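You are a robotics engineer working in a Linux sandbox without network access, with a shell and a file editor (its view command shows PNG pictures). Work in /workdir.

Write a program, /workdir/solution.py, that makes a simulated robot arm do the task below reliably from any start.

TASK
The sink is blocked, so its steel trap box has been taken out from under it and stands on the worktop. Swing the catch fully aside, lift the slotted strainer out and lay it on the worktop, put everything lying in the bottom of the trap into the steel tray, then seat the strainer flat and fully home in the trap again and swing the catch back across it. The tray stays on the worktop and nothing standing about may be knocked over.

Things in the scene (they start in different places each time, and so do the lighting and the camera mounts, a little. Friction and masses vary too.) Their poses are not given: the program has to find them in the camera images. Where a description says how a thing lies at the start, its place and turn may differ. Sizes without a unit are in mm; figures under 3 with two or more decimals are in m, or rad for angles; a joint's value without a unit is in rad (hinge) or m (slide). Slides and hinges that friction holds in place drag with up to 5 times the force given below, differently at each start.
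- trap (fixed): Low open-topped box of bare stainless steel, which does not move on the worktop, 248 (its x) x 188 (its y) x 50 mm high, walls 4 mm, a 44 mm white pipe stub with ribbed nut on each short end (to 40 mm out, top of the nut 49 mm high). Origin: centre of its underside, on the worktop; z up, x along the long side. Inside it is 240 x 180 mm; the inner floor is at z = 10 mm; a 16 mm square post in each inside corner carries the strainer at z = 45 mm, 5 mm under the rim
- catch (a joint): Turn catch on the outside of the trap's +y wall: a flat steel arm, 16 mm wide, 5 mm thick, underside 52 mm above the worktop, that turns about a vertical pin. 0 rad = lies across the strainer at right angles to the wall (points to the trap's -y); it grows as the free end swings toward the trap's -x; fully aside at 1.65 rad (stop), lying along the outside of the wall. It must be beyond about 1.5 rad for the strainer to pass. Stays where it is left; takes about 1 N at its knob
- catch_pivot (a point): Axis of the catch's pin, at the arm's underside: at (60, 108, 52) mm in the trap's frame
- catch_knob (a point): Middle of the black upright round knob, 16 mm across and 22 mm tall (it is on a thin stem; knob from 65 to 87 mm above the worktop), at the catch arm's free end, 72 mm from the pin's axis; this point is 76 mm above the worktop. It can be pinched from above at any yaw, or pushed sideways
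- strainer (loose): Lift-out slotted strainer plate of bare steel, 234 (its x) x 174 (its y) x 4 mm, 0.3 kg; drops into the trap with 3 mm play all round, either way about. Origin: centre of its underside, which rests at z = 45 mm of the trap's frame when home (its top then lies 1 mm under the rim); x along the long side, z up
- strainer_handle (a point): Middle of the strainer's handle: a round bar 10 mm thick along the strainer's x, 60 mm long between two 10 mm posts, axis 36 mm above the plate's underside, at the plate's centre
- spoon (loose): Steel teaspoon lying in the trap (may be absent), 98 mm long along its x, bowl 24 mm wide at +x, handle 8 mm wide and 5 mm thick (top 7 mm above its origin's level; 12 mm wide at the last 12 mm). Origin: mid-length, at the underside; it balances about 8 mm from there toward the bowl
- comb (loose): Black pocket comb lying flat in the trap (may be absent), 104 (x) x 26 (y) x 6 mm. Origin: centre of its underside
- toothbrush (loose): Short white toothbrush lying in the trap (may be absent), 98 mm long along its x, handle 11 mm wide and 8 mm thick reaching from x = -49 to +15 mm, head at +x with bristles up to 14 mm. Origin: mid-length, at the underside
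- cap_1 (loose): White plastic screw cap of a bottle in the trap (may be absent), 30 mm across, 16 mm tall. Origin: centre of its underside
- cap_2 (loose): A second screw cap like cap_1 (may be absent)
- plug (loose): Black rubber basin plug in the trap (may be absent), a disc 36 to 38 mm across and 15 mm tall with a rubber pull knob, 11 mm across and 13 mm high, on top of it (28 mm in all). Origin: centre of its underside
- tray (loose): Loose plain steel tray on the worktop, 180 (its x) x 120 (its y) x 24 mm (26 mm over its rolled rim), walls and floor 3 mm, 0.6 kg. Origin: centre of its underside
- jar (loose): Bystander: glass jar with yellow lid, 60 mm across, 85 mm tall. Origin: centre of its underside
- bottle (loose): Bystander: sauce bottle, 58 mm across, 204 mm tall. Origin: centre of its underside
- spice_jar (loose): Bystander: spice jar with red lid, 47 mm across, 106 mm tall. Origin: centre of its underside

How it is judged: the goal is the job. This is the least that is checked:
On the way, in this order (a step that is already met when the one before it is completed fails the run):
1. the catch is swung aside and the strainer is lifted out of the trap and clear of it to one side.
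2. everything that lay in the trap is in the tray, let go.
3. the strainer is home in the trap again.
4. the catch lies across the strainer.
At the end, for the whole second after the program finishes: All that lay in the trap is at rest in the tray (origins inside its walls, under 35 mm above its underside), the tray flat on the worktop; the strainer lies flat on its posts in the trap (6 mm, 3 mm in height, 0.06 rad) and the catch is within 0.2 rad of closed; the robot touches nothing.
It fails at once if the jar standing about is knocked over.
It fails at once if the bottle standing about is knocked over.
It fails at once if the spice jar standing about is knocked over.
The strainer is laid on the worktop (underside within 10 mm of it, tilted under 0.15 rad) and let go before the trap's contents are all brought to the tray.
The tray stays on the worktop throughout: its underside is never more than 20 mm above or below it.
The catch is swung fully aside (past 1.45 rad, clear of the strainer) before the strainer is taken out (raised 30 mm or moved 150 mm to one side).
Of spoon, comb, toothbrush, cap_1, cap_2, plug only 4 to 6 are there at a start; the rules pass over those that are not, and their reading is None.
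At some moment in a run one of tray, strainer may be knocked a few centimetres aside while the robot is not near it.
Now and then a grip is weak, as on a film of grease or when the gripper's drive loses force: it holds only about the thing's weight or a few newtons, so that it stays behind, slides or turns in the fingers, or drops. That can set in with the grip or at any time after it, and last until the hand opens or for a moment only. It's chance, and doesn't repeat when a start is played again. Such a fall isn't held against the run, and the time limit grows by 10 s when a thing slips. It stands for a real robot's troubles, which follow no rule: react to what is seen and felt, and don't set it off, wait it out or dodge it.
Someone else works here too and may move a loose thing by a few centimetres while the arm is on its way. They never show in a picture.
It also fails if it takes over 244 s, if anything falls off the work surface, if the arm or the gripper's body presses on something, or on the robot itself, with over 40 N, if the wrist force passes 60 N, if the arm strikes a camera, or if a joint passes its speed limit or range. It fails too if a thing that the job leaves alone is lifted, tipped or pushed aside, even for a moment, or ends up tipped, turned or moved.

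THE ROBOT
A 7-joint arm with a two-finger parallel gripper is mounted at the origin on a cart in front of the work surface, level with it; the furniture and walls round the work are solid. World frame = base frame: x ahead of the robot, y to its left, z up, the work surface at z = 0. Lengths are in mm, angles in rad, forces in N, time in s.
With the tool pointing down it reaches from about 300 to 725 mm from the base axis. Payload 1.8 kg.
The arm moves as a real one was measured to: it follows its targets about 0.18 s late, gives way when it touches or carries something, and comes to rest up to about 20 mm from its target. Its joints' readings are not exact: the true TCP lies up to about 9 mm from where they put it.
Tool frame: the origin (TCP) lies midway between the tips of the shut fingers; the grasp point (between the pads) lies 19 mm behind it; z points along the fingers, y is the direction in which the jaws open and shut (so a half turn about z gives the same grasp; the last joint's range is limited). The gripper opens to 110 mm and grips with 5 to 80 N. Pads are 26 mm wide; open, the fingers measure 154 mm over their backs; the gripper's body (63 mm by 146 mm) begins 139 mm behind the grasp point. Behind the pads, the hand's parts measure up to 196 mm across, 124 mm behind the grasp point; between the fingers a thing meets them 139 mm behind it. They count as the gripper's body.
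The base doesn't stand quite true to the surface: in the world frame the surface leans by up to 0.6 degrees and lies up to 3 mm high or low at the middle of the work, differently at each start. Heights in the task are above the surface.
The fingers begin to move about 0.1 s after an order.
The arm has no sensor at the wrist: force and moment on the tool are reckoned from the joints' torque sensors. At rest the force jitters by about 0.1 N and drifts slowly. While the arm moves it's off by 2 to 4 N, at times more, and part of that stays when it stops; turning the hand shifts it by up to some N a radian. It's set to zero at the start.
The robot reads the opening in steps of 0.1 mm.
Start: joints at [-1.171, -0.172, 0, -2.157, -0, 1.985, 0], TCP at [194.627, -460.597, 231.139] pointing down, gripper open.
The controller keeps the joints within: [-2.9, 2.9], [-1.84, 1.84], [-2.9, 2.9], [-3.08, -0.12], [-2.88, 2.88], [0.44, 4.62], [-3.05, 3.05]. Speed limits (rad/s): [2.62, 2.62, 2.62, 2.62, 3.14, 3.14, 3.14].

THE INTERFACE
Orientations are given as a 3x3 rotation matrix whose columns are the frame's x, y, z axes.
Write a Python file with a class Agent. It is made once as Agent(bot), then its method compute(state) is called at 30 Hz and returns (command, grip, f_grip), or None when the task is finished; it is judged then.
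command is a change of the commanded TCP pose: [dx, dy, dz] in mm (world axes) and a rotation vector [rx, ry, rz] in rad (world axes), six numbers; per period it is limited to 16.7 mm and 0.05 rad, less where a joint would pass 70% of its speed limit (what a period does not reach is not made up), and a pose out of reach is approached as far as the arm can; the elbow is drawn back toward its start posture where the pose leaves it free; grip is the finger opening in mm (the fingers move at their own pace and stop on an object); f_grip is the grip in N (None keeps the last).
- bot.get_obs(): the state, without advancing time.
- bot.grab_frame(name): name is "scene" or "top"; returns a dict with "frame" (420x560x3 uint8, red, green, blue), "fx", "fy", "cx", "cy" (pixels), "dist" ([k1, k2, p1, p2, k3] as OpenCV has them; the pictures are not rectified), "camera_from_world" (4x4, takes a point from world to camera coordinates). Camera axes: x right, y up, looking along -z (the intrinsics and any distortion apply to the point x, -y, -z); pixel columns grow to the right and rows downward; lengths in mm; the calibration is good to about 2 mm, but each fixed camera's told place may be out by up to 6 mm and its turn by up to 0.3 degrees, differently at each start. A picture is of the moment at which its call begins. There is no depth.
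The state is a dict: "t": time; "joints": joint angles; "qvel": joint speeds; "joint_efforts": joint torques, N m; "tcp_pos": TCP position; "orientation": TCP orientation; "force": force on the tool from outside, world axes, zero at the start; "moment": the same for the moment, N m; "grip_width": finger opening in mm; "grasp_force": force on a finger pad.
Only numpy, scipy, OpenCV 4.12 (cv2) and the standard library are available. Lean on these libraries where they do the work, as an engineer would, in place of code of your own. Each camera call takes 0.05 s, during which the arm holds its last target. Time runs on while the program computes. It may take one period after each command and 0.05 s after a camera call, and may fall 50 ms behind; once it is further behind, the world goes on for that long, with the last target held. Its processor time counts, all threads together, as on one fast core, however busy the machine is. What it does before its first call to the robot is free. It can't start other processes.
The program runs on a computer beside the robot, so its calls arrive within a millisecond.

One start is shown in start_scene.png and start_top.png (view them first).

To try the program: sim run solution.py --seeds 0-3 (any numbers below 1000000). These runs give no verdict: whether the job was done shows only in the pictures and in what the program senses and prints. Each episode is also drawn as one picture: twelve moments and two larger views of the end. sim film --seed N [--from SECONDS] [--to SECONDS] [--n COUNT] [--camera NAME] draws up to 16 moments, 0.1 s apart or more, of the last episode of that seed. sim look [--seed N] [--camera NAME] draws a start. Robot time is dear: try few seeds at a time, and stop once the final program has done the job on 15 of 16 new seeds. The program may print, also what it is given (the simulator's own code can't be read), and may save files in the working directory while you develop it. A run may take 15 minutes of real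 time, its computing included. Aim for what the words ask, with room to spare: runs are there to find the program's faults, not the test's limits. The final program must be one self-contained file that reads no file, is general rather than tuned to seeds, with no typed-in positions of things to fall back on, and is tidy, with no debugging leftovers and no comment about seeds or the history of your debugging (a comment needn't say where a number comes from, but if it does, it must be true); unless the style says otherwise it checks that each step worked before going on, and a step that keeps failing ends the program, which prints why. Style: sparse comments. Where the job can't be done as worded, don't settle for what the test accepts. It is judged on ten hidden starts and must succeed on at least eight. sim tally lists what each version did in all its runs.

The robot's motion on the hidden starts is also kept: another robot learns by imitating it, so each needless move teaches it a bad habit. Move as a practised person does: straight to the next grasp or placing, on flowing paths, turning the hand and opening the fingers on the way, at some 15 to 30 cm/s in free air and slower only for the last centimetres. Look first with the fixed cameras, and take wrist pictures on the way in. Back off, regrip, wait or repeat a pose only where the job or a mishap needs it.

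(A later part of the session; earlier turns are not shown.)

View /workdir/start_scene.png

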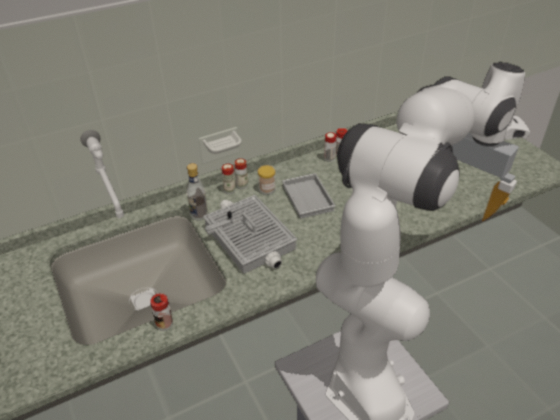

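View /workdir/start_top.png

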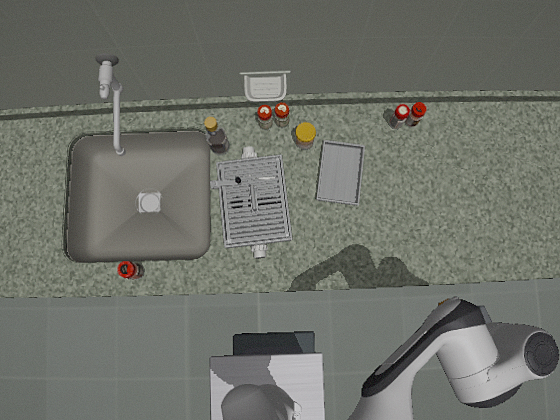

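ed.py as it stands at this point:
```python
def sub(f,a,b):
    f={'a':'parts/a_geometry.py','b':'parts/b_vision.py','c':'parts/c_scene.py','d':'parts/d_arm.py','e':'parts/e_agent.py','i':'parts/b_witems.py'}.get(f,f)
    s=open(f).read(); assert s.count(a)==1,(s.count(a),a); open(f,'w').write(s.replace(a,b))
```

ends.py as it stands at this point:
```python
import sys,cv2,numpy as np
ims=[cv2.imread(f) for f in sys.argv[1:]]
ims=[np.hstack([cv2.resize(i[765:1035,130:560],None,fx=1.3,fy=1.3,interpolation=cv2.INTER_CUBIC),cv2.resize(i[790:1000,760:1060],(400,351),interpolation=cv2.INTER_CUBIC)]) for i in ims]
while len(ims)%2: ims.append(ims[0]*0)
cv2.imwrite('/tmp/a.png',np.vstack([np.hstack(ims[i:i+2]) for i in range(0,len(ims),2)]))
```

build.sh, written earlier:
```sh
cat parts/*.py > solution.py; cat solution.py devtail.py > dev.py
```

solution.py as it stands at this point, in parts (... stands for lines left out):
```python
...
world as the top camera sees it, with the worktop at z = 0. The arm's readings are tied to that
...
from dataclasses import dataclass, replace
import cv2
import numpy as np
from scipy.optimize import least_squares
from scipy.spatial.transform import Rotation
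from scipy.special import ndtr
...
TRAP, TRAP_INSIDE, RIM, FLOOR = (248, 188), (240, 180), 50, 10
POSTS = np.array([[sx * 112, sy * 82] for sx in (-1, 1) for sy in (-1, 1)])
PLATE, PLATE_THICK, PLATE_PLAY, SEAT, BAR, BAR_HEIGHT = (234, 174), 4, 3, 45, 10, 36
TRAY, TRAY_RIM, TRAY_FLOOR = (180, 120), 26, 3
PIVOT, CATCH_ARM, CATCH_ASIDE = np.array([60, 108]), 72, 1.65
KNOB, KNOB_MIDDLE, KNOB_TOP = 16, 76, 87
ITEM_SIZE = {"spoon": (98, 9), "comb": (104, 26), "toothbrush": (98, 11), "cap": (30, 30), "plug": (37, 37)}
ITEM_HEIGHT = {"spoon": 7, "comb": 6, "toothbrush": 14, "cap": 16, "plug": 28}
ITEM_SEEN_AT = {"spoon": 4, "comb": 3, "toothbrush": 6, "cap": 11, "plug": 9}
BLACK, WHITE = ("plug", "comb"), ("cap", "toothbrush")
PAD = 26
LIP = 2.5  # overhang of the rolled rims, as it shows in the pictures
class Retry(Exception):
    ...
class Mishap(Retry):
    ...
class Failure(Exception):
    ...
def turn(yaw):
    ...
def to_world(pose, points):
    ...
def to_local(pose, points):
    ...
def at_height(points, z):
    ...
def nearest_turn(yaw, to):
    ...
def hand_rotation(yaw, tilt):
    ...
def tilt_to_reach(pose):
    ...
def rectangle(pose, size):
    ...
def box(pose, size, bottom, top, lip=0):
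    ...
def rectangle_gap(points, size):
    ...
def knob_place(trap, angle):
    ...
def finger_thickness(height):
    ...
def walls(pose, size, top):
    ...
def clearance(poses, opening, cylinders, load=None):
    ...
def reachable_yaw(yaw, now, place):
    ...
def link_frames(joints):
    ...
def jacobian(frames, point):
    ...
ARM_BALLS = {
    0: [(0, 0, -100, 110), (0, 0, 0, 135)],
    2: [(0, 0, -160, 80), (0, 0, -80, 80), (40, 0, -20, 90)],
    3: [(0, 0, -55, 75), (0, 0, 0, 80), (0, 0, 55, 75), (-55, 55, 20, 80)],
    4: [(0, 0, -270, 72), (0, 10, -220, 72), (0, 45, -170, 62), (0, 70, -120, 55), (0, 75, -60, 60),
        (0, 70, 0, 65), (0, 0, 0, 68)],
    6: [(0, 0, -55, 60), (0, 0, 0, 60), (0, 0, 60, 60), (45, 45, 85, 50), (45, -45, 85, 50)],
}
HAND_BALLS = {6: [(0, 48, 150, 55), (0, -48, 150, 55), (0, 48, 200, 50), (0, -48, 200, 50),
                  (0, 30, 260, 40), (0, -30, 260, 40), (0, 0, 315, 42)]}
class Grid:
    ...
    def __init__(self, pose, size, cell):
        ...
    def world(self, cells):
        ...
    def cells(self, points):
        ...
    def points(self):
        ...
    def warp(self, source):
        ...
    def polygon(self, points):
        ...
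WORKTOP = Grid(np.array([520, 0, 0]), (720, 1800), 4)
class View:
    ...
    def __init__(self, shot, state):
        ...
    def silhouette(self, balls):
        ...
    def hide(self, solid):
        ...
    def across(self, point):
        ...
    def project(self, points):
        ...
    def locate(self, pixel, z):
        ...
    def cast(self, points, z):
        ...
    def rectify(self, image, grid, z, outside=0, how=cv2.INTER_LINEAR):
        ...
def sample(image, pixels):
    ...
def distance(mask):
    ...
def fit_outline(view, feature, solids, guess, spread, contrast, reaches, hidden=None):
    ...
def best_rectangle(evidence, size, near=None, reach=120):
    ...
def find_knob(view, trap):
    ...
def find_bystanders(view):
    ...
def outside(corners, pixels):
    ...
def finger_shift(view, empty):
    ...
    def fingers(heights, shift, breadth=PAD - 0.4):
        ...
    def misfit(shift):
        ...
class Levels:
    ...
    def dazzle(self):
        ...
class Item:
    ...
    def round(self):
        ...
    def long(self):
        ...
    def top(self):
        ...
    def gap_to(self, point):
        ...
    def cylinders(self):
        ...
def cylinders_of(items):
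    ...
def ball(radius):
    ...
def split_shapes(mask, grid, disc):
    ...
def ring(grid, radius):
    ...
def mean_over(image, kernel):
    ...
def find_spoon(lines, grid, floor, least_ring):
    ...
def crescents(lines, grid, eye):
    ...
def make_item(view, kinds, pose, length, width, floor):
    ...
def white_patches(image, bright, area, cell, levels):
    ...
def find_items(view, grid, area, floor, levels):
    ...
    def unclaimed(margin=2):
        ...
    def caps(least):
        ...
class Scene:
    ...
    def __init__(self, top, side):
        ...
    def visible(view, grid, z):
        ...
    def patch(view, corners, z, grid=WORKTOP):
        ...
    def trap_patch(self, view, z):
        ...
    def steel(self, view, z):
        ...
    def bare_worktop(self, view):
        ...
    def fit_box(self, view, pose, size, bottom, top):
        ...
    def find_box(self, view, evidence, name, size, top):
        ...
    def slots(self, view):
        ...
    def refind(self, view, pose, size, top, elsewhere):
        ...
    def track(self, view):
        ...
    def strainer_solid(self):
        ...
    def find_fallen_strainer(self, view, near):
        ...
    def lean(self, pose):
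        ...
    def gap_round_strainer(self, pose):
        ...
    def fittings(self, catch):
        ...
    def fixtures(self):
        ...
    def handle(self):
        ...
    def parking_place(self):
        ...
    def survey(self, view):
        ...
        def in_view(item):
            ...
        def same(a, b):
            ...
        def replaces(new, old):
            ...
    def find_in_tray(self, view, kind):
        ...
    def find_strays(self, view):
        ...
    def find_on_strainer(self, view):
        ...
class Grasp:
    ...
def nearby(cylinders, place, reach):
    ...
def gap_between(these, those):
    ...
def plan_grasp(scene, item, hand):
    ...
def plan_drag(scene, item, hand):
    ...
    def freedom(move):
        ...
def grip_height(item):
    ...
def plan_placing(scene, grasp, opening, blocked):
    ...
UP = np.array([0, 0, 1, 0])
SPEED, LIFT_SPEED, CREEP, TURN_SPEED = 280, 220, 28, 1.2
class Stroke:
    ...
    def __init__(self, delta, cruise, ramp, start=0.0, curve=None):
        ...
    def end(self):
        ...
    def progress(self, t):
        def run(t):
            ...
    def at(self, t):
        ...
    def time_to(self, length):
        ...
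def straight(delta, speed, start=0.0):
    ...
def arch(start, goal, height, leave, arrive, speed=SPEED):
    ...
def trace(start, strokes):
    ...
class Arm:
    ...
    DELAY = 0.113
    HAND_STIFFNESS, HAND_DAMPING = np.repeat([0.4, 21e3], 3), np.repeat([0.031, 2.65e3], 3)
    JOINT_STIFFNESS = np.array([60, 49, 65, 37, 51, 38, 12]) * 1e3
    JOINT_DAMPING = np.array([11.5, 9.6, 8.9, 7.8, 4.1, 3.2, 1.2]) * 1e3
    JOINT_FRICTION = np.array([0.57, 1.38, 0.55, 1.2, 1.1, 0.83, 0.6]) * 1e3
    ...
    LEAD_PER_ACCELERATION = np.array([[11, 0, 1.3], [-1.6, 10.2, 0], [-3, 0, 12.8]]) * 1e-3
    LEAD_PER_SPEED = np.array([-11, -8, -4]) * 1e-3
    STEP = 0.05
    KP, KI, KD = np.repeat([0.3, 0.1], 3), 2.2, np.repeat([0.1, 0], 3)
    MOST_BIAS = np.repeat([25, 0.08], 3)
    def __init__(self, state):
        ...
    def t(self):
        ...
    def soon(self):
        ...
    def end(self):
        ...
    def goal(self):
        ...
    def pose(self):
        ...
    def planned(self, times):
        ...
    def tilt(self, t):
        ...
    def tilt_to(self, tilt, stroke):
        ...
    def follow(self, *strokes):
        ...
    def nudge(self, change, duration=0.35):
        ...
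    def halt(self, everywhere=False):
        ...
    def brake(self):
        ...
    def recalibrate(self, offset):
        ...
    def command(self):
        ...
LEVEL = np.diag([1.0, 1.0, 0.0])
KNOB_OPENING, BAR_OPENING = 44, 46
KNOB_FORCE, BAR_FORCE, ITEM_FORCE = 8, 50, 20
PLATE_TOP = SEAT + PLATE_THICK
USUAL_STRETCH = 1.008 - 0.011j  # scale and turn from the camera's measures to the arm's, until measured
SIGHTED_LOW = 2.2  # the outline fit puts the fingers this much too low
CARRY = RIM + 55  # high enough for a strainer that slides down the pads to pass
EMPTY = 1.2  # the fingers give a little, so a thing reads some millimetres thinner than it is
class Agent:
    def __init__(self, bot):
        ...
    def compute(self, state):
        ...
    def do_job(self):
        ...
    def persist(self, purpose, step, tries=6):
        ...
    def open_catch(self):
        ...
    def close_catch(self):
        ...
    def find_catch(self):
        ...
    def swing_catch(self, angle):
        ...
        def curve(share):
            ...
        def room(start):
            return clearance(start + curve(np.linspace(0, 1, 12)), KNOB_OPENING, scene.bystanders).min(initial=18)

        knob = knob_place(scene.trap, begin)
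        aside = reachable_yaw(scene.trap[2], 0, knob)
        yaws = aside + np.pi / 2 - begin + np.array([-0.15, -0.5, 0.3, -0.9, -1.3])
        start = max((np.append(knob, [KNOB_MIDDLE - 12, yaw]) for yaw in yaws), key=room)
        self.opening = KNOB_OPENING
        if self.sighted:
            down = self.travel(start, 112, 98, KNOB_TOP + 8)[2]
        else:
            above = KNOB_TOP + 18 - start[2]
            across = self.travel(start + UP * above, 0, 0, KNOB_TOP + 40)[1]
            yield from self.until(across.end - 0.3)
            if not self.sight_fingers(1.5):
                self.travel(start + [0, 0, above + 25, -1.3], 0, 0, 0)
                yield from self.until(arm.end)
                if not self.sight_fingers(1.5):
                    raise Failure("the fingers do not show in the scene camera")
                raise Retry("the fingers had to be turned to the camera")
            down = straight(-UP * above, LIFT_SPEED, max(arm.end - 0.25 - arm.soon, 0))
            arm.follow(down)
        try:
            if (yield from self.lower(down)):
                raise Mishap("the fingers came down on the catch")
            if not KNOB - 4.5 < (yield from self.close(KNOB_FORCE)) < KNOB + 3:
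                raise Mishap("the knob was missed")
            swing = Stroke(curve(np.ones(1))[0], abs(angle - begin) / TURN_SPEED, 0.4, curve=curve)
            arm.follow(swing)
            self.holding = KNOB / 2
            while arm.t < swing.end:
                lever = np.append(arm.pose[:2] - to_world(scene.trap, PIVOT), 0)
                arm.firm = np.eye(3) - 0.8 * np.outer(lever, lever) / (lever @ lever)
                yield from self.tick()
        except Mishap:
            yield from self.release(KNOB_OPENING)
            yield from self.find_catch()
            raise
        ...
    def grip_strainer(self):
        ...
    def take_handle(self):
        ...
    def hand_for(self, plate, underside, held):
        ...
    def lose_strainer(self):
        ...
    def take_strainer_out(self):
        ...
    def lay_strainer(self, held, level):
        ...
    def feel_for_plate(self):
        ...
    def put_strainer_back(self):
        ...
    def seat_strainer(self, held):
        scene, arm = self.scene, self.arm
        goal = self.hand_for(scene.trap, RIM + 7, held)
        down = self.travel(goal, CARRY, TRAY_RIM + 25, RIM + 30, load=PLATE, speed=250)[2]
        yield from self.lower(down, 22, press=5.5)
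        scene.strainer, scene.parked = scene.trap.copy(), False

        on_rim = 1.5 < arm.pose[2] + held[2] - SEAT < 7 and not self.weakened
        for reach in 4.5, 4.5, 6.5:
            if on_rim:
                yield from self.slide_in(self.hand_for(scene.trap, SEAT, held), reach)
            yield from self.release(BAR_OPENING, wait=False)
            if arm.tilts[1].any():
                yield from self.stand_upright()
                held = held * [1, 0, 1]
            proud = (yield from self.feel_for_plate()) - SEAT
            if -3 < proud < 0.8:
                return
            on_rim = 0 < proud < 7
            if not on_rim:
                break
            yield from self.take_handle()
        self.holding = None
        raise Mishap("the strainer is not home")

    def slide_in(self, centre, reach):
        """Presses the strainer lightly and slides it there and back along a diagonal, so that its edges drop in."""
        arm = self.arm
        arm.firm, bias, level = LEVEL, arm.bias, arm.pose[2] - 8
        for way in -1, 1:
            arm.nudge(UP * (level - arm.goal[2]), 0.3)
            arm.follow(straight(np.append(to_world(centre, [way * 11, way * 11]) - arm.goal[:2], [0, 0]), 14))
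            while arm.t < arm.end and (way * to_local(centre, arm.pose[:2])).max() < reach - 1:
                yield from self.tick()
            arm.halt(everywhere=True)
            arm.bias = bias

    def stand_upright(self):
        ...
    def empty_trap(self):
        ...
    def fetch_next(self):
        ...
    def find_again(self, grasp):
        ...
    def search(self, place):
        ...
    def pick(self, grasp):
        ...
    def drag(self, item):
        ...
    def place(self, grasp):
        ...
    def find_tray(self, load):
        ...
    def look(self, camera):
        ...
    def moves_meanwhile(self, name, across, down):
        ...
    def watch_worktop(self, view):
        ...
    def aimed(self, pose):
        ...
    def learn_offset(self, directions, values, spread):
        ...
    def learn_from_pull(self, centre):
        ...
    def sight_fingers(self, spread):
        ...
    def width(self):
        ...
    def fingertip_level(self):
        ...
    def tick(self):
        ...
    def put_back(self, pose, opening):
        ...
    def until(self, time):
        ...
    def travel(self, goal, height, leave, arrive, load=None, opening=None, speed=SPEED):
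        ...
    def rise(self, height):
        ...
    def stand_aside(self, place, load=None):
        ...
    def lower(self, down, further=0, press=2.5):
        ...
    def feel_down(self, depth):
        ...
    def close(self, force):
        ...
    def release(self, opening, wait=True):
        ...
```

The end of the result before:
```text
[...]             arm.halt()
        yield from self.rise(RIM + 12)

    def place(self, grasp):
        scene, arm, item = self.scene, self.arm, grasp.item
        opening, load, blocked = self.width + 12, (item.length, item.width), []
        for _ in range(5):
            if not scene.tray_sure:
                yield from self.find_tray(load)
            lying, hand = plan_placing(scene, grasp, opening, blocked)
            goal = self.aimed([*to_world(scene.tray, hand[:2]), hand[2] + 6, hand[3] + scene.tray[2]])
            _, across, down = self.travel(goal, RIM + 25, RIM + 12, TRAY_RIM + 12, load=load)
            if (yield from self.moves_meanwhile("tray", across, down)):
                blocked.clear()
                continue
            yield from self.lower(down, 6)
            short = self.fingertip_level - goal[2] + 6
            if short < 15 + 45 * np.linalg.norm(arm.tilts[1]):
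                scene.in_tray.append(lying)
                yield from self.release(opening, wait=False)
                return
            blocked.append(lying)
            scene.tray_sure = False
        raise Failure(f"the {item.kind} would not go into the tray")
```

```bash
cd /workdir && python3 - <<'E'
from ed import sub
sub('e','''                yield from self.tick()
        except Mishap:
            yield from self.release(KNOB_OPENING)''','''                yield from self.tick()
            if self.width > KNOB + 8:
                raise Mishap("the knob forced the fingers apart")
        except Mishap:
            yield from self.release(KNOB_OPENING)''')
sub('e','''scene.trap.copy(), False

        on_rim''','''scene.trap.copy(), False
        on_rim''')
E
sh build.sh; sim run solution.py --seeds 46-49 | tee /tmp/r.txt; python3 ends.py $(grep -o '/workdir/pics/film[^ ]*png' /tmp/r.txt)
```

View /tmp/a.png

```text
seed 46: ran (46.81 s, 0.28 s of it while the program computed)
  peaks (forces smoothed over 0.04 s; joint_speed as a share of its limit): {'wrist_N': 7.81, 'joint_speed': 0.57}
  printed:
    15.5 s, while trying to bring a thing to the tray: the grip was weak
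seed 47: ran (49.23 s, 0.33 s of it while the program computed)
  peaks (forces smoothed over 0.04 s; joint_speed as a share of its limit): {'wrist_N': 9.98, 'joint_speed': 0.57}
  printed:
    24.1 s, while trying to bring a thing to the tray: the grip was weak
seed 48: ran (42.06 s, 0.17 s of it while the program computed)
  peaks (forces smoothed over 0.04 s; joint_speed as a share of its limit): {'wrist_N': 13.35, 'joint_speed': 0.5}; upsets: ['tray was moved 16 mm at 3.3 s']
seed 49: ran (46.36 s, 0.11 s of it while the program computed)
  peaks (forces smoothed over 0.04 s; joint_speed as a share of its limit): {'wrist_N': 14.54, 'joint_speed': 0.51}
seed 46 drawn, picture: /workdir/pics/film_83_46.png
seed 47 drawn, picture: /workdir/pics/film_83_47.png
seed 48 drawn, picture: /workdir/pics/film_83_48.png
seed 49 drawn, picture: /workdir/pics/film_83_49.png
4 run
```

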